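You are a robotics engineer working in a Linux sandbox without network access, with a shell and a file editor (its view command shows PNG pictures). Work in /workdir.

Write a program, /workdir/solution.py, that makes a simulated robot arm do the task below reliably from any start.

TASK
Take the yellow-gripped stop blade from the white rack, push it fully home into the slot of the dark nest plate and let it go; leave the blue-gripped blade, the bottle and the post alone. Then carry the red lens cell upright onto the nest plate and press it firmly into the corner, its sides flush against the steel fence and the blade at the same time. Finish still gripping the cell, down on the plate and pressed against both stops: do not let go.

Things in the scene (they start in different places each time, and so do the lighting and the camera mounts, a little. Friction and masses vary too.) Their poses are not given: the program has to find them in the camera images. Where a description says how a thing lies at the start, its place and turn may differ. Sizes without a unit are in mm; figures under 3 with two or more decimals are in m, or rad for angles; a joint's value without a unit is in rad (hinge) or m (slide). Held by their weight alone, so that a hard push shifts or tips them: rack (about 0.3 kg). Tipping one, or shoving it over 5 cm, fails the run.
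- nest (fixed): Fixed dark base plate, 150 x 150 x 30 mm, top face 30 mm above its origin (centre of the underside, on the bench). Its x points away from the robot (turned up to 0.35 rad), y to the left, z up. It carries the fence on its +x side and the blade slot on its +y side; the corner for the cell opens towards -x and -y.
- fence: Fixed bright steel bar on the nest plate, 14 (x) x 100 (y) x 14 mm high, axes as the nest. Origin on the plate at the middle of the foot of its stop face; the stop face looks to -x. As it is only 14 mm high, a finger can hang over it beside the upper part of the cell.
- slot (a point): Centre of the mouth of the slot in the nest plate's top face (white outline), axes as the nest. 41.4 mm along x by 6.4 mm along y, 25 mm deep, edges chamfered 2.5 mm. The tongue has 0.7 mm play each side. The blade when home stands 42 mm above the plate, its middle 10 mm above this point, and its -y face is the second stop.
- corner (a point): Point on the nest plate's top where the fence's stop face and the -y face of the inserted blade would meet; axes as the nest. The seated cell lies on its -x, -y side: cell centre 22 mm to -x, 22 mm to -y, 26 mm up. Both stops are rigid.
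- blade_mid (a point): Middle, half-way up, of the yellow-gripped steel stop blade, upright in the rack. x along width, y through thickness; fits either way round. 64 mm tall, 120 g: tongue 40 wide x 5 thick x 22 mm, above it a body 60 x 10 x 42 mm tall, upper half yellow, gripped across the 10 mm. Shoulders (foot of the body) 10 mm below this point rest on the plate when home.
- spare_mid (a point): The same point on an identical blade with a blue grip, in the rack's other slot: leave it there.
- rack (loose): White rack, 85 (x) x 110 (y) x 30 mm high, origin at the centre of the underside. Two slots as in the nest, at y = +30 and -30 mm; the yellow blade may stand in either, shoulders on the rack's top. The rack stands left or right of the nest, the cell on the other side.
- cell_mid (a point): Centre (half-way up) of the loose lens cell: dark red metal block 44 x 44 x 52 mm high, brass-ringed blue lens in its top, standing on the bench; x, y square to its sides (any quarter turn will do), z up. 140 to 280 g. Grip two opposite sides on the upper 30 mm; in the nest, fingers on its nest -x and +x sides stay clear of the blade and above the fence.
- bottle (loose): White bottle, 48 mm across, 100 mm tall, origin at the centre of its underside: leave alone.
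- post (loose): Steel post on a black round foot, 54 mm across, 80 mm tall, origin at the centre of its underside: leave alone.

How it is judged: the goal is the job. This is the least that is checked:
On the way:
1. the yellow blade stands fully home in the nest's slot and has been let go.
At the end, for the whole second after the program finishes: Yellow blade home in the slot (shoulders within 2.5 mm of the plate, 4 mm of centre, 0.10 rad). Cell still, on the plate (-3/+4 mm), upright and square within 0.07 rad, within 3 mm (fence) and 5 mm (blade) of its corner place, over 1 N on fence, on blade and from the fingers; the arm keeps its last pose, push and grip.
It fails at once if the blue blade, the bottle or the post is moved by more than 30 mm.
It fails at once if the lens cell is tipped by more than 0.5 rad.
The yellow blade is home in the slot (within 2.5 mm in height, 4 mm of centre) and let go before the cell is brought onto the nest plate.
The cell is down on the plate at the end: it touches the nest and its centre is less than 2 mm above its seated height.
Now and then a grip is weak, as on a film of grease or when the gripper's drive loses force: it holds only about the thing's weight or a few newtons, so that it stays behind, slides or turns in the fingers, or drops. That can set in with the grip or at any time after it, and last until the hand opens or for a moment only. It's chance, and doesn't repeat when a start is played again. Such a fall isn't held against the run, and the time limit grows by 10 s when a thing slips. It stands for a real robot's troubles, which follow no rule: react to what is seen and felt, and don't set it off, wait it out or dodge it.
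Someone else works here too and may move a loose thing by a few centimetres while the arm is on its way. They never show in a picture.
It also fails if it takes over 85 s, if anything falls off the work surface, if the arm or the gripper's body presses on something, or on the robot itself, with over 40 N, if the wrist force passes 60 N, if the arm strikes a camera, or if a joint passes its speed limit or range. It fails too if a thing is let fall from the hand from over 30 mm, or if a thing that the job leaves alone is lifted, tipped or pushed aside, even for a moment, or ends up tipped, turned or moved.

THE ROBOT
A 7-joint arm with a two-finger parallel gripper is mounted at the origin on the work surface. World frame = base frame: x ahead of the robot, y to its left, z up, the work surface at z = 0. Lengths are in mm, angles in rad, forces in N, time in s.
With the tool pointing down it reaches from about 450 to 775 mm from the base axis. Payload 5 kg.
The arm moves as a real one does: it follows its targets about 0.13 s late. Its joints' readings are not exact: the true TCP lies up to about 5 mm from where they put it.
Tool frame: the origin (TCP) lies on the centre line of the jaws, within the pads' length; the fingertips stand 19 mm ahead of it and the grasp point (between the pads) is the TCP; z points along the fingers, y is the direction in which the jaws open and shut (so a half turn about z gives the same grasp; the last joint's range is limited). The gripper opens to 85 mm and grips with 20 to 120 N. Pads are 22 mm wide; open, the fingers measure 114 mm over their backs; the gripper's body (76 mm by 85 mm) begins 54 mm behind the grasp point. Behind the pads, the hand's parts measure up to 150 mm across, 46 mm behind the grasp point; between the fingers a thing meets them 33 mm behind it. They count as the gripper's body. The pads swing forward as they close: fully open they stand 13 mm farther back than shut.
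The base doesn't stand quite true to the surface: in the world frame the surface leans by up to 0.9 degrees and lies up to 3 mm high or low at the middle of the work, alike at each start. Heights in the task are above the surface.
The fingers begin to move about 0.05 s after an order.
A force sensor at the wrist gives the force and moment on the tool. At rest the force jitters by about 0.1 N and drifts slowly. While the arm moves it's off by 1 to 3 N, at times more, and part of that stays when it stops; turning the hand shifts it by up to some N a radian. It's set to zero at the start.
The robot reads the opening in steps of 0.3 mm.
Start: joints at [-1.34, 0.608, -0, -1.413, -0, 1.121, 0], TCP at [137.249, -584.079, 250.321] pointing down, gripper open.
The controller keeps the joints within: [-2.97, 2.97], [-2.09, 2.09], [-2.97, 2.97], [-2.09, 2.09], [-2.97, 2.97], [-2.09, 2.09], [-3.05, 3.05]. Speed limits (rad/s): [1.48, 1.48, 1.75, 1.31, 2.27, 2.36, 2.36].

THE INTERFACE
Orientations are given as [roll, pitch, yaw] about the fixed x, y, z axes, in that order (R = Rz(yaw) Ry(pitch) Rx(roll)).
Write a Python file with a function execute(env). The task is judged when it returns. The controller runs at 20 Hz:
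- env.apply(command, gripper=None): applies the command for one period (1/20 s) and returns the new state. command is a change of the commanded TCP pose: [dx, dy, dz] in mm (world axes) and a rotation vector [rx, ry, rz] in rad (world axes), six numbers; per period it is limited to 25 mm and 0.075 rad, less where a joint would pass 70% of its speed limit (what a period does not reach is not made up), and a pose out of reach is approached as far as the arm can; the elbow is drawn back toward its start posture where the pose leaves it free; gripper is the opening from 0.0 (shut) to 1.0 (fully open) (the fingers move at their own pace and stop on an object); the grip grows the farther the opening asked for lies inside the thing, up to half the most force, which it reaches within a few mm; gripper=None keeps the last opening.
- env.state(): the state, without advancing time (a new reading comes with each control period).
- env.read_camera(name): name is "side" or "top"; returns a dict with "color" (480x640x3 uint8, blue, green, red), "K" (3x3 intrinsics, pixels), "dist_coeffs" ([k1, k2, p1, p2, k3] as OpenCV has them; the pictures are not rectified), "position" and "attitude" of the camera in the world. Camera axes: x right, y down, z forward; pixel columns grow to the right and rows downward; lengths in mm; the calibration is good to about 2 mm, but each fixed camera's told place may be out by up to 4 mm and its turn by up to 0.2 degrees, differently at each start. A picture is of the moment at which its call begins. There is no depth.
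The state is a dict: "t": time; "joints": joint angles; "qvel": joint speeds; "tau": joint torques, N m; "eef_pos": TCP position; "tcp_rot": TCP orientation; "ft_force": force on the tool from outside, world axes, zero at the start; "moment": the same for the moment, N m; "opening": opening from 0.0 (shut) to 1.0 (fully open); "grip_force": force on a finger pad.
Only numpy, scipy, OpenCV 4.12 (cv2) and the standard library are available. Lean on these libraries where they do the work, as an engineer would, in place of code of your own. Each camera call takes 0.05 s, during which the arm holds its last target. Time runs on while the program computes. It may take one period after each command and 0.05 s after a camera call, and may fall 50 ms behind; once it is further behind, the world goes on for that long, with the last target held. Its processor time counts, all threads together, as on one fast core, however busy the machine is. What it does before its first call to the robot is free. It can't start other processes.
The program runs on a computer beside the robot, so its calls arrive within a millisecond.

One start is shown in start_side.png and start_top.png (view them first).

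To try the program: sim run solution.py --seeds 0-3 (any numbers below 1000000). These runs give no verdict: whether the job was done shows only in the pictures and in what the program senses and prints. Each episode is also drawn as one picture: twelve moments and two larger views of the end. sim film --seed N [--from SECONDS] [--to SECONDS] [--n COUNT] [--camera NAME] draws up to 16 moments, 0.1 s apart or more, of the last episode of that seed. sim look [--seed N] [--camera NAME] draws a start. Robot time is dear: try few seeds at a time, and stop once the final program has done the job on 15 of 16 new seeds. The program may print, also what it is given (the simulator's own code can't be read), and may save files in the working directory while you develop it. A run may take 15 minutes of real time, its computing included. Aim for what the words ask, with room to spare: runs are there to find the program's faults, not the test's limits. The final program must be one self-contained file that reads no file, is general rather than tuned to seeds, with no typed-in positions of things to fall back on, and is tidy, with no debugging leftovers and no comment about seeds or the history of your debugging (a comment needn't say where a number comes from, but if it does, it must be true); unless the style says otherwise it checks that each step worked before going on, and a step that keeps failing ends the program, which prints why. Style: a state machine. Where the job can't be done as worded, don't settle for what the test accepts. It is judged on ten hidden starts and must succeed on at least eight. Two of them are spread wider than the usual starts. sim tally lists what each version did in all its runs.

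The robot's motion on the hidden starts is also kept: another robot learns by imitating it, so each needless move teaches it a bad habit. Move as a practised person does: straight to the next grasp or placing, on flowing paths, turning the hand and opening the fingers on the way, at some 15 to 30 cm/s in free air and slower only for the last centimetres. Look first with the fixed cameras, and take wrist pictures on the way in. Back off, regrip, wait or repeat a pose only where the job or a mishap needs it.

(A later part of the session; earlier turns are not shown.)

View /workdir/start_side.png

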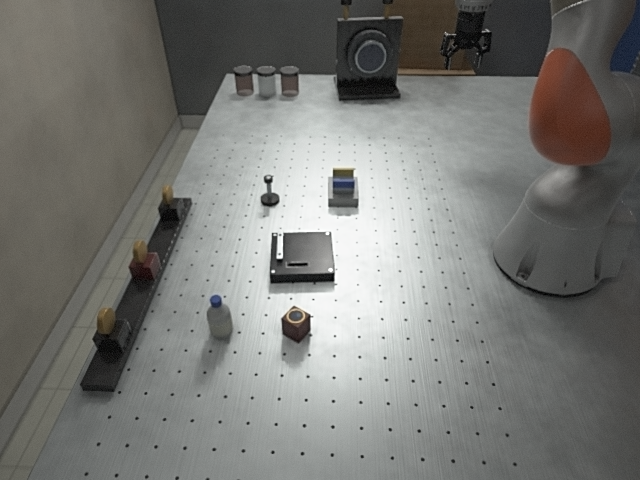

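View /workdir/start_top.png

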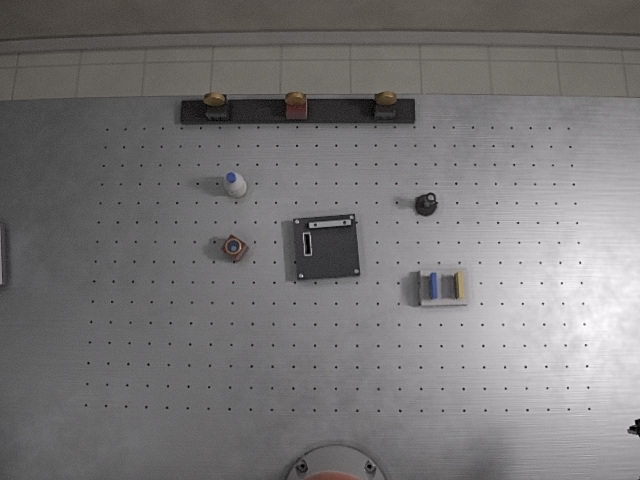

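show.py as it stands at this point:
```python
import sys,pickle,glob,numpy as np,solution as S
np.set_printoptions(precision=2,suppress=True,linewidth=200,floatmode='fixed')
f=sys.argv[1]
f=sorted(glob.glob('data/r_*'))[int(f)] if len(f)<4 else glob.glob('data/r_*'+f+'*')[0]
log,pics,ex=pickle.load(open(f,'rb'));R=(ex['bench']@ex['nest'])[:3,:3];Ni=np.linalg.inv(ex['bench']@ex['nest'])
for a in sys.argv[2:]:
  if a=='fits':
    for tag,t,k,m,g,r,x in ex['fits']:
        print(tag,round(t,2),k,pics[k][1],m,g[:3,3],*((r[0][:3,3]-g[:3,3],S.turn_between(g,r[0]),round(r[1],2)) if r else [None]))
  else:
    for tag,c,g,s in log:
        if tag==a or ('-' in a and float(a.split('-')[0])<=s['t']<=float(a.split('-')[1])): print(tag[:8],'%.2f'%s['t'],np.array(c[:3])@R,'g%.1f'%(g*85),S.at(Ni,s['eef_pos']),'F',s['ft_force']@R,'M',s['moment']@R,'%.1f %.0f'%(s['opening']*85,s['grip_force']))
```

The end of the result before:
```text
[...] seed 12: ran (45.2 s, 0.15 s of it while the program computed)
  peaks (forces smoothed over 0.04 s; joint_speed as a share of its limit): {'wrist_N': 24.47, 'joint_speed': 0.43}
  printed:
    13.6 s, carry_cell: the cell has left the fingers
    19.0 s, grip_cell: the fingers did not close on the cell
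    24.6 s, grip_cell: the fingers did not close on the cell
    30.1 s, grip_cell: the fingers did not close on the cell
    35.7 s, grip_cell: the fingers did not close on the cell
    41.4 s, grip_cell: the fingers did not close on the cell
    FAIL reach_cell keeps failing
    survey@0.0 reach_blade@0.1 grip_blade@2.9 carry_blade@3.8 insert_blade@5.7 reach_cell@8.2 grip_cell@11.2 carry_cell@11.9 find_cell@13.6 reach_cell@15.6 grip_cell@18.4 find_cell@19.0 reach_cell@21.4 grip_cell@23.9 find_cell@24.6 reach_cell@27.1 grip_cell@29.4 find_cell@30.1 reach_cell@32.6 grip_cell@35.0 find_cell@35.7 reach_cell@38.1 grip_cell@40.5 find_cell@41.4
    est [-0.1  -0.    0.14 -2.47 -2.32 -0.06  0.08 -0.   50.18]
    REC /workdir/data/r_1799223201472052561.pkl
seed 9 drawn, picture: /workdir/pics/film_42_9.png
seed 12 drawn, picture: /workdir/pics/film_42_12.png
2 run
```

```bash
cd /workdir; cat > t9.py <<'E'
import sys,pickle,glob,numpy as np,cv2,solution as S
rows=[]
for a in sys.argv[1:]:
    log,pics,ex=pickle.load(open(glob.glob('data/r_*'+a+'*')[0],'rb'))
    cams={'top':S.Camera(pics[0][3]),'side':S.Camera(pics[1][3])}
    for c in cams.values(): c.refer_to_bench()
    k=next(k for k,p in enumerate(pics) if p[0]=='find_cell');f=[x for x in ex['fits'] if x[0]=='find_cell' and x[5]][0];print(f[5][0][:3,3],f[5][1]);o=[]
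    for tag,n,st,c in pics[k:k+2]:
        u,v=cams[n].project(f[5][0][:3,3])[0];o.append(cv2.resize(cv2.getRectSubPix(c['color'],(91,91),(u,v)),None,fx=4,fy=4,interpolation=cv2.INTER_CUBIC))
    rows.append(np.hstack(o))
cv2.imwrite('pics/z.png',np.hstack(rows))
E
python3 t9.py 191642 201472; python3 show.py 191642 5.4-9.1 | cut -c1-150 | awk 'NR%2==0'; python3 show.py 191642 carry_cell | cut -c1-150 | awk 'NR%3==0'
```

View /workdir/pics/z.png

```text
[ 562.31561049 -184.12561662   26.        ] 0.9185323877024887
[377.70690695 233.26250047  26.        ] 0.9533924804175886
grip_bla 5.49 [0.00 0.00 0.00] g10.7 [ 20.72 347.48  66.00] F [-0.43  0.62 -0.10] M [ 0.01  0.00 -0.00] 11.8 0
grip_bla 5.59 [0.00 0.00 0.00] g0.0 [ 20.73 347.49  66.02] F [-0.60  0.52  0.69] M [-0.00  0.01 -0.01] 9.8 12
carry_bl 5.69 [-0.00 -0.00  1.31] g0.0 [ 20.79 347.50  66.13] F [-0.11  0.73  0.06] M [ 0.03 -0.07 -0.00] 9.2 59
carry_bl 5.79 [-0.00 -0.00  4.32] g0.0 [ 20.60 347.45  67.49] F [-0.15  0.40 -2.75] M [ 0.01  0.00 -0.01] 9.2 59
carry_bl 5.89 [ 0.00 -0.00  8.25] g0.0 [ 20.54 347.42  73.41] F [-0.01 -0.03 -3.69] M [-0.00 -0.01 -0.00] 9.8 22
carry_bl 5.99 [-0.00 -0.00  2.00] g0.0 [ 20.72 347.46  84.03] F [ 0.45  1.05 -0.18] M [-0.00 -0.01 -0.03] 9.8 18
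return_b 6.09 [0.00 0.00 0.00] g0.0 [ 20.85 347.49  90.88] F [ 0.29  0.45 -0.14] M [-0.01 -0.02 -0.01] 9.8 18
return_b 6.19 [0.00 0.00 0.00] g0.0 [ 20.79 347.48  93.14] F [-0.26  0.78 -1.58] M [-0.01 -0.01 -0.01] 9.8 18
return_b 6.34 [ 0.08 -0.00 -0.82] g0.0 [ 20.71 347.48  93.65] F [-0.39  0.19 -1.72] M [-0.01 -0.00  0.00] 9.8 18
return_b 6.44 [ 0.08 -0.00 -0.82] g0.0 [ 20.84 347.48  92.76] F [-0.43  0.20 -1.74] M [-0.00 -0.02 -0.01] 9.8 18
return_b 6.54 [0.00 0.00 0.00] g0.0 [ 20.92 347.47  91.18] F [ 0.14  0.77 -1.86] M [-0.01 -0.01 -0.01] 9.8 18
return_b 6.64 [ 0.00  0.00 -0.71] g0.0 [ 20.96 347.46  90.66] F [-0.27  0.77 -1.29] M [ 0.01 -0.01 -0.00] 9.8 18
return_b 6.74 [ 0.00  0.00 -0.48] g0.0 [ 21.01 347.47  89.96] F [-0.42  0.56 -1.67] M [ 0.00 -0.01 -0.00] 9.8 18
return_b 6.84 [-0.00  0.00 -0.45] g0.0 [ 21.00 347.47  88.98] F [-0.47  0.57 -1.50] M [-0.01 -0.01 -0.00] 9.8 18
return_b 6.94 [-0.00  0.00 -0.45] g0.0 [ 21.00 347.46  88.05] F [-0.55 -0.06 -1.38] M [-0.00 -0.01  0.01] 9.8 18
return_b 7.04 [-0.01 -0.01 -0.45] g0.0 [ 21.00 347.45  87.14] F [-0.87  0.41 -1.55] M [ 0.01 -0.01 -0.00] 9.8 18
return_b 7.14 [-0.00  0.00 -0.45] g0.0 [ 20.98 347.44  86.24] F [-0.51  0.39 -1.51] M [-0.01 -0.02 -0.01] 9.8 18
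return_b 7.24 [-0.00 -0.00 -0.45] g0.0 [ 20.96 347.45  85.34] F [-0.34  0.65 -2.01] M [ 0.00 -0.02 -0.02] 9.8 18
return_b 7.34 [-0.00  0.00 -0.45] g0.0 [ 20.96 347.45  84.44] F [-0.28  0.34 -1.41] M [ 0.00 -0.01  0.00] 9.8 18
return_b 7.44 [-0.00 -0.00 -0.50] g0.0 [ 20.96 347.43  83.54] F [-0.57  0.61 -1.62] M [ 0.00 -0.01 -0.00] 9.8 18
return_b 7.54 [-0.00 -0.00 -0.96] g0.0 [ 20.97 347.44  82.53] F [-0.52  0.50 -1.32] M [ 0.00 -0.01 -0.00] 9.8 18
return_b 7.64 [-0.00 -0.00 -1.60] g0.0 [ 20.99 347.44  80.90] F [-0.46  0.47 -1.27] M [-0.00 -0.01  0.01] 9.8 18
return_b 7.74 [ 0.00  0.00 -1.60] g0.0 [ 20.99 347.44  78.29] F [-0.13  0.46 -1.20] M [ 0.01 -0.00 -0.01] 9.8 18
return_b 7.84 [ 0.00  0.00 -1.60] g0.0 [ 20.97 347.44  75.21] F [-0.09  0.43 -1.89] M [ 0.00 -0.01 -0.00] 9.8 18
return_b 7.94 [-0.00 -0.00 -1.23] g0.0 [ 20.96 347.44  72.05] F [-0.22  0.86 -1.70] M [ 0.00 -0.00 -0.00] 9.8 18
return_b 8.04 [ 0.00  0.00 -0.60] g0.0 [ 20.94 347.43  69.30] F [-0.33  0.25 -2.10] M [-0.01 -0.02  0.01] 9.8 18
return_b 8.14 [-0.00 -0.00 -0.30] g0.0 [ 20.93 347.44  67.57] F [-0.68  0.61 -1.60] M [-0.00 -0.01 -0.00] 9.8 18
return_b 8.24 [-0.01 -0.00 -0.25] g0.0 [ 20.93 347.42  66.63] F [-0.34  0.87 -1.51] M [-0.01 -0.02 -0.00] 9.8 18
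return_b 8.34 [-0.00 -0.00 -0.25] g0.0 [ 20.95 347.44  66.04] F [-0.65  0.51 -1.45] M [ 0.00 -0.01  0.00] 9.8 18
return_b 8.44 [-0.03 -0.01  0.30] g0.0 [ 21.00 347.45  65.62] F [-0.89  0.39  1.01] M [-0.02  0.01 -0.01] 9.8 18
return_b 8.54 [-0.01 -0.01  0.01] g0.0 [ 21.00 347.44  65.54] F [-0.57  0.34  0.27] M [ 0.01 -0.05  0.00] 9.8 18
return_b 8.64 [-0.00 -0.00  0.01] g0.0 [ 20.98 347.44  65.54] F [-0.37  0.72 -0.22] M [ 0.01 -0.07 -0.00] 9.8 18
return_b 8.79 [0.00 0.00 0.00] g24.0 [ 20.93 347.43  65.53] F [-0.85  0.54 -0.30] M [ 0.00 -0.01 -0.01] 15.7 0
reach_bl 8.94 [-0.10  0.06  0.27] g24.0 [ 20.93 347.44  65.54] F [-0.53  0.69 -0.60] M [-0.00 -0.00 -0.00] 23.9 0
grip_bla 9.04 [0.00 0.00 0.00] g21.9 [ 20.81 347.46  65.77] F [-0.70  0.31 -0.75] M [ 0.00 -0.01 -0.00] 23.9 0
carry_ce 17.94 [-0.00 -0.00  4.32] g0.0 [-297.95 -173.51   42.84] F [-1.09  0.30 -2.52] M [-0.01 -0.00 -0.03] 43.2 61
carry_ce 18.14 [ 5.48  3.19 12.91] g0.0 [-296.91 -173.08   61.75] F [-3.25 -0.52 -3.23] M [-0.05  0.05 -0.03] 43.2 61
carry_ce 18.29 [10.55  6.14  4.05] g0.0 [-285.62 -166.72   83.66] F [-2.39 -0.00 -0.69] M [-0.07  0.11 -0.02] 43.2 61
carry_ce 18.49 [11.67  6.79  0.00] g0.0 [-247.62 -144.90   98.83] F [-3.54 -0.84 -1.24] M [-0.07  0.10 -0.02] 43.2 61
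carry_ce 18.64 [17.50 10.19 -0.00] g0.0 [-212.19 -124.24  100.29] F [-3.50 -1.12 -1.50] M [-0.05  0.09 -0.02] 43.2 61
carry_ce 18.84 [11.67  6.79 -0.00] g52.0 [-166.23  -97.45  100.37] F [-1.19  1.32 -1.11] M [-0.00  0.01 -0.03] 43.2 61
carry_ce 18.99 [17.50 10.19  0.00] g52.0 [-130.45  -76.70  100.48] F [-3.01  0.01 -0.40] M [-0.03  0.07 -0.02] 52.0 0
carry_ce 19.19 [11.66  6.77  5.67] g0.0 [-84.55 -49.93 103.90] F [-2.56 -0.18 -1.37] M [ 0.00 -0.02 -0.03] 46.1 0
carry_ce 19.34 [4.08 2.38 0.15] g0.0 [-50.26 -30.01 116.50] F [2.15 1.70 1.78] M [ 0.07 -0.12 -0.01] 23.9 0
```

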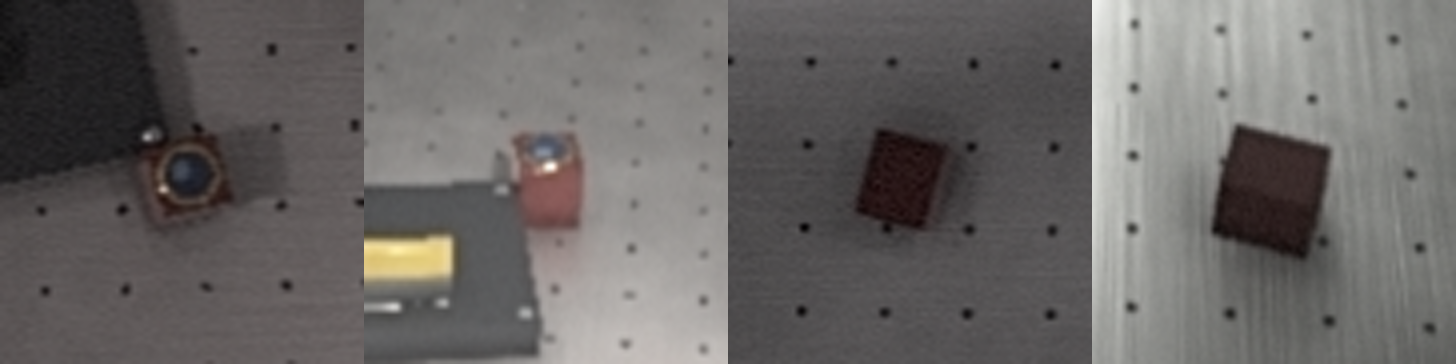

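```bash
cd /workdir && wc -l solution.py && sed -n 1,520p solution.py
```

```bash
cd /workdir && sed -n 520,900p solution.py
```

```bash
cd /workdir && sed -n 900,1400p solution.py
```

```bash
cd /workdir && cat dev.py mk.py ed.py show.py; ls data | tail -20; sim tally
```

```text
1388 solution.py
"""Put the yellow stop blade into the nest, then press the lens cell into the corner.

Both cameras are referred to the bench through its hole pattern, and things are found by
fitting box models to the pictures. The arm's position error and the place of a thing in
the fingers are estimated together from touches and from the side camera. Job is the state
machine. Poses are 4x4 matrices in the bench frame; units are mm, rad, N and s.
"""
from collections import Counter, deque, namedtuple

import cv2
import numpy as np
from scipy import ndimage
from scipy.optimize import least_squares
from scipy.spatial.transform import Rotation

cv2.setNumThreads(1)


class Failure(Exception):
    """The job cannot go on."""


class Mishap(Exception):
    """A step went wrong, and the job goes on at the state `recovery`."""

    def __init__(self, reason, recovery):
        super().__init__(reason)
        self.recovery = recovery


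# ---------------------------------------------------------------- geometry

X, Y, Z = np.eye(3)
norm = np.linalg.norm


def turn(rotvec):
    return cv2.Rodrigues(np.asarray(rotvec, float))[0]


def turn_between(a, b):
    """Rotation vector that takes the orientation of pose a to that of pose b."""
    return Rotation.from_matrix(b[:3, :3] @ a[:3, :3].T).as_rotvec()


def pose(position=(0, 0, 0), rotation=np.eye(3)):
    T = np.eye(4)
    T[:3, :3], T[:3, 3] = rotation, position
    return T


def upright(position, yaw):
    return pose(position, turn(yaw * Z))


def moved(T, shift=0.0, rotvec=(0, 0, 0)):
    """Pose T shifted, and turned about its own origin, in bench axes."""
    return pose(T[:3, 3] + shift, turn(rotvec) @ T[:3, :3])


def at(T, points):
    return np.asarray(points, float) @ T[:3, :3].T + T[:3, 3]


def apart(a, b):
    """Horizontal distance between two poses."""
    return norm(a[:2, 3] - b[:2, 3])


def yaw_of(T):
    return np.arctan2(T[1, 0], T[0, 0])


def wrap(value, period):
    return (value + period / 2) % period - period / 2


def unit(v):
    return v / norm(v, axis=-1, keepdims=True)


def capped(v, limit):
    return v * min(1.0, limit / (norm(v) + 1e-9))


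# A solid is an array of faces, each with its corners counter-clockwise seen from outside.
CUBE = np.array([np.roll([[s, s * a, b] for a, b in ((-1, -1), (1, -1), (1, 1), (-1, 1))], k, axis=1)
                 for k in range(3) for s in (1, -1)], float)


def box(centre, size):
    return np.add(centre, CUBE * np.divide(size, 2))


def plate(centre, length, width):
    return box(centre, (length, width, 0))[4:5]


def disc(centre, radius):
    a = np.arange(8) * np.pi / 4
    return np.add(centre, 1.05 * radius * np.c_[np.cos(a), np.sin(a), 0 * a])[None]


def bar(a, b, width, thickness):
    """Box from point a to point b, both in the y-z plane, with its width along x."""
    axis = unit(b - a)
    frame = pose((a + b) / 2, np.c_[X, (0, axis[2], -axis[1]), axis])
    return at(frame, box((0, 0, 0), (width, thickness, norm(b - a) + thickness / 2)))


def bounds(solid):
    return solid.min((0, 1)), solid.max((0, 1))


def top_points(solid):
    """Points at most 12 mm apart on the top of a box."""
    low, high = bounds(solid)
    x, y = np.meshgrid(*(np.linspace(a, b, int((b - a) / 12) + 2) for a, b in zip(low[:2], high[:2])))
    return np.c_[x.ravel(), y.ravel(), np.full(x.size, high[2])]


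# ---------------------------------------------------------------- the things

HOLE_PITCH = 50.0                       # the bench's holes lie on this grid about the base axis
PLATE_TOP = 30.0                        # of the nest and of the rack
SLOT = np.array([10.0, 45.0, 30.0])     # in the nest's frame, measured in the pictures
CORNER = np.array([45.0, 40.0, 30.0])
FENCE = box((52, -13, 37), (14, 100, 14))
TONGUE = 22.0
BLADE_SHOULDER = 10.0                   # below the blade's middle
RACK = box((0, 0, 15), (85, 110, 30))
RACK_PITCH = 60.0
SPARE = np.array([0, RACK_PITCH / 2, PLATE_TOP + BLADE_SHOULDER])   # the rack's y is taken towards it
CELL_HALF = np.array([22.0, 22.0, 26.0])


def grey(bgr):
    return bgr.mean(-1)


def yellow(bgr):
    return bgr[..., 1] - bgr[..., 0]


def red(bgr):
    return bgr[..., 2] - 1.15 * bgr[..., 1] + 0.15 * bgr[..., 0]


def blue(bgr):
    return bgr[..., 0] - np.maximum(bgr[..., 1], bgr[..., 2])


# solids: what shows in the tint, back to front; blur: of that tint in the pictures, in
# pixels; hull: a box around the whole thing.
Model = namedtuple("Model", "name solids tint blur hull")
NEST = Model("nest",
             [plate((0, 0, 30), 150, 150), plate(SLOT, 56.5, 18), plate(SLOT, 51, 12.5), FENCE,
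              np.concatenate([plate((x, y, 32), 8, 8) for x in (-66, 66) for y in (-66, 66)])],
             grey, 0.4, box((0, 0, 15), (150, 150, 30)))
BLADE = Model("blade", [box((0, 0, 22), (61, 10, 21))], yellow, 1.85, box((0, 0, 0), (60, 10, 64)))
CELL = Model("cell", [box((0, 0, 0), 2 * CELL_HALF), disc((0, 0, 27), 15)], red, 1.85,
             box((0, 0, 0), 2 * CELL_HALF))

# ---------------------------------------------------------------- the robot's shape

LINKS = (360, 0, 420, 0, 400, 0, 280.2)
JOINT_AXES = (Z, Y, Z, -Y, Z, Y, Z)
JOINT_SPEEDS = np.array([1.48, 1.48, 1.75, 1.31, 2.27, 2.36, 2.36])
READING_ERROR = (-2.5, -2.5, 0.0)       # of the TCP, outward and sideways, measured by touch
STROKE = 85.0
FINGERTIP = 19.0
DOWN = np.diag([1.0, -1.0, -1.0])


def joint_frames(joints):
    """Origins and axes of the seven joints, and the TCP, in the base frame."""
    R, p, origins, axes = np.eye(3), np.zeros(3), [], []
    for angle, axis, link in zip(joints, JOINT_AXES, LINKS):
        origins.append(p)
        axes.append(R @ axis)
        R = R @ turn(angle * axis)
        p = p + link * R[:, 2]
    return np.array(origins), np.array(axes), p


def hand_solids(opening):
    """Pads, finger links and palm in the tool frame."""
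    swing = np.arcsin((opening / 2 - 5.7) / 57.5)
    inner, outer = np.array([0, 13.2, -83.4]), np.array([0, 30.6, -89.4])
    knuckle = inner + 57.5 * np.array([0, np.sin(swing), np.cos(swing)])
    heel = knuckle + (0, 18, -6.5)
    crank = outer + turn((0.7 - swing) * X) @ (0, 31.5, -3.8)
    finger = [box(knuckle + (0, -3.5, 26), (22, 7, 38)), bar(knuckle, knuckle + (0, 0, 18), 15, 10),
              bar(knuckle, heel, 25, 10), bar(inner, knuckle, 36, 10),
              bar(heel, crank, 22, 11), bar(outer, crank, 20, 12)]
    return finger + [part * (-1, -1, 1) for part in finger] + [box((0, 0, -95), (36, 70, 50))]


# ---------------------------------------------------------------- cameras

class Camera:
    """A fixed camera: first as told in the base frame, then referred to the bench."""

    def __init__(self, shot):
        self.K, self.distortion = shot["K"], shot["dist_coeffs"]
        self.focal = self.K[0, 0]
        self.pose = pose(shot["position"], Rotation.from_euler("xyz", shot["attitude"]).as_matrix())
        self.holes = self.find_holes(shot["color"])
        if len(self.holes) < 40:
            raise Failure("a camera does not see the bench")
        u, v = np.minimum(self.holes + 3, (639, 479)).astype(int).T
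        bench = shot["color"][v, u].astype(float)
        bench = bench[bench.max(1) < 245].mean(0)
        self.white_balance = (bench.mean() / bench).astype(np.float32)

    def find_holes(self, image):
        shade = cv2.cvtColor(image, cv2.COLOR_BGR2GRAY)
        around = cv2.medianBlur(shade, 7).astype(np.float32)
        dip = cv2.GaussianBlur((around - shade) / (around + 10), (0, 0), 0.8) - 0.1
        _, labels, stats, _ = cv2.connectedComponentsWithStats((dip > 0).astype(np.uint8))
        v, u = np.nonzero(labels)
        label, weight = labels[v, u], dip[v, u]
        pixels = np.c_[np.bincount(label, weight * u), np.bincount(label, weight * v)]
        pixels /= np.bincount(label, weight)[:, None] + 1e-9
        pixels = pixels[(stats[:, 4] >= 3) & (stats[:, 2:4].max(1) <= 6)]
        x, y, _ = self.on_level(pixels, 0).T
        return pixels[(x > 150) & (x < 900) & (abs(y) < 600)]

    def refer_to_bench(self):
        """Find the camera's pose over the hole grid; returns the bench's pose in the base frame."""
        told = self.pose
        for tolerance in (20, 6, 2.5, 1.5):
            seen = self.on_level(self.holes, 0)
            grid = np.round(seen / HOLE_PITCH) * HOLE_PITCH
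            good = norm(seen - grid, axis=1) < tolerance
            if good.sum() < 30:
                raise Failure("the bench's holes do not fit a grid")
            _, rotvec, shift = cv2.solvePnP(grid[good], self.holes[good], self.K, self.distortion)
            self.pose = np.linalg.inv(pose(shift.ravel(), turn(rotvec)))
        return told @ np.linalg.inv(self.pose)

    @property
    def centre(self):
        return self.pose[:3, 3]

    def rays(self, pixels):
        xy = cv2.undistortPoints(np.asarray(pixels, float).reshape(-1, 1, 2), self.K, self.distortion)[:, 0]
        return unit(np.c_[xy, np.ones(len(xy))] @ self.pose[:3, :3].T)

    def on_level(self, pixels, z):
        rays = self.rays(pixels)
        return self.centre + rays * (z - self.centre[2]) / rays[:, 2:]

    def project(self, points):
        q = (np.reshape(points, (-1, 3)) - self.centre) @ self.pose[:3, :3]
        xy = q[:, :2] / q[:, 2:]
        xy *= 1 + self.distortion[0] * np.minimum((xy ** 2).sum(1, keepdims=True), 2)
        return xy * self.focal + self.K[:2, 2]

    def pixels_across(self, size, point):
        return size * self.focal / ((point - self.centre) @ self.pose[:3, 2])

    def cover(self, rays, solid):
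        """Share of each ray's pixel that each face turned to the camera covers."""
        corners = solid - self.centre
        edges = np.cross(np.roll(corners, -1, 1), corners)
        edges = unit(edges[(edges[:, 0] * corners[:, 2]).sum(1) > 0])
        inside = np.tanh(1.7 * self.focal * edges @ rays.T)
        half = inside.shape[1] // 2
        return np.maximum((inside[:, :half] + inside[:, half:]) / 2, 0).prod(1)


def bench_pose(estimates):
    """The bench's pose in the base frame: the cameras' mean for its lean and its height."""
    middle = 550.0 * X
    lean = turn(np.mean([turn_between(pose(), T) for T in estimates], axis=0) * (1, 1, 0))
    height = np.mean([at(T, middle)[2] for T in estimates])
    return pose(middle + height * Z - lean @ middle, lean)


def fill_hull(image, pixels, value=1):
    cv2.fillConvexPoly(image, cv2.convexHull(np.round(pixels * 8).astype(np.int32)), value, shift=3)


class Picture:
    """An image, with what may hide things in it: hand solids, arm spheres and standing boxes.

    The blue grip is kept as `spare`, since its colour runs into the yellow one's."""

    def __init__(self, camera, image, hand, balls, boxes, spare):
        self.camera, self.hand, self.boxes, self.spare = camera, hand, boxes, spare
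        self.image = image * camera.white_balance
        self.arm = np.zeros(image.shape[:2], np.uint8)
        for (centre, radius), (u, v) in zip(balls, camera.project([centre for centre, _ in balls])):
            cv2.circle(self.arm, (int(u), int(v)), int(camera.pixels_across(radius, centre)), 1, -1)

    def region(self, points):
        """Mask of the hull of the points, without the arm."""
        mask = np.zeros_like(self.arm)
        fill_hull(mask, self.camera.project(points))
        return mask > self.arm

    def blob(self, tint, region, size):
        """Outline, in pixels, of the strongest spot of a tint that is `size` pixels across."""
        u, v, w, h = cv2.boundingRect(region.astype(np.uint8))
        if min(w, h) < 3:
            return None
        image = self.image[v:v + h, u:u + w]
        strength = cv2.GaussianBlur(tint(image) * region[v:v + h, u:u + w], (0, 0), 1)
        peak = cv2.minMaxLoc(cv2.GaussianBlur(strength, (0, 0), size / 6))[3]
        near = cv2.circle(np.zeros((h, w), np.uint8), peak, int(1.1 * size), 1, -1)
        strength *= near
        if strength.max() < 5:
            return None
        return cv2.convexHull(cv2.findNonZero((strength > 0.45 * strength.max()).astype(np.uint8))) + (u, v)


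class Patch:
    """The pixels of a picture around a thing, and the thing's likeness in them."""
    FINE = 3

    def __init__(self, picture, model, T):
        self.camera, self.model = picture.camera, model
        corners = self.camera.project(np.concatenate([at(T, s).reshape(-1, 3) for s in model.solids]))
        margin = int(2 + 2 * model.blur)
        low = np.clip(corners.min(0) - margin, 0, (637, 477)).astype(int)
        high = np.clip(corners.max(0) + margin + 2, low + 2, (640, 480)).astype(int)
        u, v = np.arange(low[0], high[0]), np.arange(low[1], high[1])
        window = np.s_[low[1]:high[1], low[0]:high[0]]
        self.shape = len(v), len(u)
        pixels = np.dstack(np.meshgrid(u, v)).reshape(-1, 2)
        self.rays = self.camera.rays(pixels)
        self.ramps = np.c_[np.ones(len(pixels)), (pixels - pixels.mean(0)) / 50].T
        self.blurs = [np.exp(-0.5 * ((a - a[:, None]) / model.blur) ** 2) for a in (v, u)]
        self.blurs = [b / b.sum(1, keepdims=True) for b in self.blurs]
        near = np.zeros(self.shape, np.uint8)
        fill_hull(near, corners - low)
        near = cv2.dilate(near, cv2.getStructuringElement(cv2.MORPH_ELLIPSE, (2 * margin + 1,) * 2))
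        self.used = (near > picture.arm[window]).ravel()
        self.values = model.tint(picture.image[window]).ravel()[self.used]
        self.origin = low
        in_front = self.in_front_of(T)
        self.hand = self.silhouette(filter(in_front, picture.hand))
        taller = [solid for solid in picture.boxes if solid[..., 2].max() > T[2, 3]]
        self.clear = 1 - self.silhouette(filter(in_front, taller)).ravel()
        self.backdrop = np.zeros((1, len(pixels)))
        if model.tint is yellow and picture.spare is not None:
            self.backdrop += self.camera.cover(self.rays, picture.spare).sum(0)
            self.backdrop *= 1 - self.silhouette(picture.hand).ravel()
        outline = self.camera.cover(self.rays, at(T, model.solids[0])).sum(0)
        self.visible = (outline * self.clear * (1 - self.hand.ravel()))[self.used].sum() / (outline.sum() + 1)
        self.strength = 0.0

    def in_front_of(self, T):
        """Test of whether a solid is on the camera's side of the thing at pose T."""
        towards = self.camera.centre - T[:3, 3]
        steep = towards[2] > 2 * norm(towards[:2])
        if self.model is BLADE and not steep:
            normal = T[:3, 1] * np.sign(T[:3, 1] @ towards)
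        else:
            normal = towards * (1, 1, steep)
        return lambda solid: (solid.mean((0, 1)) - T[:3, 3]) @ normal > 0

    def silhouette(self, solids):
        fine = np.zeros(np.multiply(self.shape, self.FINE), np.float32)
        for solid in solids:
            fill_hull(fine, (self.camera.project(solid) - self.origin + 0.5) * self.FINE - 0.5)
        return cv2.resize(fine, self.shape[::-1], interpolation=cv2.INTER_AREA).astype(float)

    def residuals(self, T, hand_shift):
        """Likeness at pose T minus picture. Each solid has a free shade, its faces differ little."""
        clear = self.clear * (1 - ndimage.shift(self.hand, hand_shift, order=1, mode="nearest").ravel())
        layers, stiffness = self.backdrop, [1.0]
        for solid in self.model.solids:
            faces = self.camera.cover(self.rays, at(T, solid)) * clear
            whole = faces.sum(0, keepdims=True)
            layers = np.vstack([layers * (1 - whole), whole, faces])
            stiffness += [0.01] + [2.0] * len(faces)
        layers = (self.blurs[0] @ layers.reshape(-1, *self.shape) @ self.blurs[1].T).reshape(len(layers), -1)
        basis = np.vstack([layers, self.ramps])[:, self.used]
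        shades = np.linalg.solve(basis @ basis.T + np.diag(stiffness + [0.01, 1, 1]), basis @ self.values)
        self.strength = shades[1]
        return shades @ basis - self.values


Fit = namedtuple("Fit", "pose score")
ON_A_LEVEL = np.array([[1, 0, 0, 0, 0, 0], [0, 1, 0, 0, 0, 0], [0, 0, 0, 0, 0, 0.03]])
MIN_VISIBLE = 0.25
GOOD_FIT = 0.87


def fit(picture, model, guess, freedoms=ON_A_LEVEL):
    """Best pose near the guess, along the given twists; None if the thing would be hidden.

    Where the hand covers part of the thing, its shift in the picture is fitted too. The score
    is the share of the pixels' variance that the model explains."""
    T, score, count = guess, 0.0, len(freedoms)
    for _ in range(3):
        patch = Patch(picture, model, T)
        if patch.visible < MIN_VISIBLE:
            return None if T is guess else Fit(T, 0.0)
        spread = norm(patch.values - patch.values.mean()) + 1
        priors = np.r_[np.full(count, 0.002), [0.012, 0.012] if patch.hand.any() else []]

        def placed(amounts, start=T):
            twist = amounts[:count] @ freedoms
            return moved(start, twist[:3], twist[3:])

        def residuals(amounts):
            hand_shift = 0.4 * amounts[count:] if len(amounts) > count else 0.0
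            return np.r_[patch.residuals(placed(amounts), hand_shift) / spread, priors * amounts]

        best = least_squares(residuals, np.zeros(len(priors)), x_scale=4.0, ftol=0.003, max_nfev=8)
        T, score = placed(best.x), 1 - 2 * best.cost
        if model is not NEST and patch.strength < 5:
            return Fit(T, 0.0)
        if norm(best.x[:count]) < 4:
            break
    return Fit(T, score)


def workspace(z):
    """Corners of the part of the bench that the arm can work on, at height z."""
    return [(r * np.cos(a), r * np.sin(a), z) for r in (430, 860) for a in np.linspace(-1.05, 1.05, 9)]


def surroundings(T, reach):
    return plate(T[:3, 3], 2 * reach, 2 * reach)


def long_axis(points):
    """Direction of the long side of the rectangle around the points, seen from above."""
    _, (length, width), degrees = cv2.minAreaRect(points[:, :2].astype(np.float32))
    return wrap(np.radians(degrees + 90 * (width > length)), np.pi)


def search(picture, model, height, area):
    """Fit of a thing that stands upright somewhere in the area with its middle at this height."""
    camera = picture.camera
    lift = model.solids[0][..., 2].mean() * Z
    area = np.reshape(area, (-1, 3)) + lift
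    outline = picture.blob(model.tint, picture.region(area), camera.pixels_across(60, area.mean(0)))
    if outline is None:
        return Fit(None, 0.0)
    points = camera.on_level(outline, height + lift[2])
    (x, y), _ = cv2.minEnclosingCircle(points[:, :2].astype(np.float32))
    yaws = [long_axis(points)] if model is BLADE else [0.0, np.pi / 4]
    fits = [fit(picture, model, upright((x, y, height), yaw)) for yaw in yaws]
    return max(filter(None, fits), key=lambda f: f.score, default=Fit(None, 0.0))


def darkness(picture, span):
    """How much darker each pixel is than the bench around it, for dark spots under `span` pixels."""
    shade = cv2.medianBlur(grey(picture.image), 5)
    return 1 - shade / cv2.morphologyEx(shade + 1, cv2.MORPH_CLOSE, np.ones((span, span)))


def find_nest(top):
    """Match turned sketches of the nest to a plan view of the bench, then fit the best."""
    def edges(image):
        return cv2.GaussianBlur(image, (0, 0), 1) - cv2.GaussianBlur(image, (0, 0), 3)

    step, half = 3.0, 35
    plan = np.dstack(np.meshgrid(np.arange(260, 900, step), np.arange(-420, 420, step), [PLATE_TOP]))
    pixels = top.camera.project(plan).reshape(*plan.shape[:2], 2).astype(np.float32)
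    view = edges(np.log(cv2.remap(grey(top.image), pixels, None, cv2.INTER_LINEAR) + 20))
    sketch = np.ones((8 * half + 4,) * 2, np.float32)
    for solid, shade in zip(NEST.solids[:4], (0.0, 1.0, -0.4, 0.9)):
        fill_hull(sketch, solid[..., :2].reshape(-1, 2) * 4 / step + 4 * half + 1.5, shade)
    sketch = edges(cv2.resize(sketch, None, fx=0.25, fy=0.25, interpolation=cv2.INTER_AREA))
    matches = []
    for yaw in np.arange(-0.7, 0.71, 0.05):
        spin = cv2.getRotationMatrix2D((half, half), -np.degrees(yaw), 1)
        match = cv2.matchTemplate(view, cv2.warpAffine(sketch, spin, sketch.shape), cv2.TM_CCORR)
        _, score, _, (u, v) = cv2.minMaxLoc(match)
        matches.append((score, *plan[v + half, u + half, :2], yaw))
    _, x, y, yaw = max(matches)
    found = fit(top, NEST, upright((x, y, 0), yaw))
    if found is None or found.score < 0.55:
        raise Failure("the nest is not in sight")
    return found.pose


def ground(points, boxes):
    """Height of what lies under each point; boxes are (pose, solid) pairs."""
    heights = np.zeros(len(points))
    for T, solid in boxes:
        (low, high), local = bounds(solid), at(np.linalg.inv(T), points)
        over = ((local > low) & (local < high))[:, :2].all(1)
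        heights = np.maximum(heights, over * (T[2, 3] + high[2]))
    return heights


def find_grip(top, side, boxes):
    """Pose of the blade's yellow grip, however it lies, leaving open its roll about x."""
    outline = top.blob(yellow, top.region(workspace(PLATE_TOP)), top.camera.pixels_across(60, 550 * X))
    if outline is None:
        raise Failure("the blade is not in sight")
    pixel, _, _ = cv2.minAreaRect(outline)
    sight = top.camera.rays(pixel)[0]
    line = top.camera.on_level([pixel], 0) + np.outer(np.arange(4, 90, 2), sight / sight[2])
    u, v = side.camera.project(line).T.round().astype(int)
    tint = cv2.GaussianBlur(yellow(side.image), (0, 0), 1.5)[v, u] * (1 - side.arm[v, u])
    centre = line[tint.argmax()]
    grip = BLADE._replace(solids=[box((0, 0, 0), (61, 16, 16))])
    T = upright(centre, long_axis(top.camera.on_level(outline, centre[2])))
    for _ in range(2):
        found = fit(top, grip, T)
        if found is None or found.score < 0.7:
            raise Failure("the blade's pose is unclear")
        T = found.pose
        found = fit(side, grip, T, np.array([[*sight, 0, 0, 0], [0, 0, 0, *(0.03 * T[:3, 1])]]))
        in_view = found is not None and found.score > GOOD_FIT
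        T = found.pose if in_view else T
    height = T[2, 3] - ground(T[None, :3, 3], boxes)[0]
    if not in_view or height < 11 or T[2, 3] < 21:      # lower than it could lean on anything
        T = upright(T[:3, 3] + (5 - height) * sight / sight[2], yaw_of(T))
    return T
```

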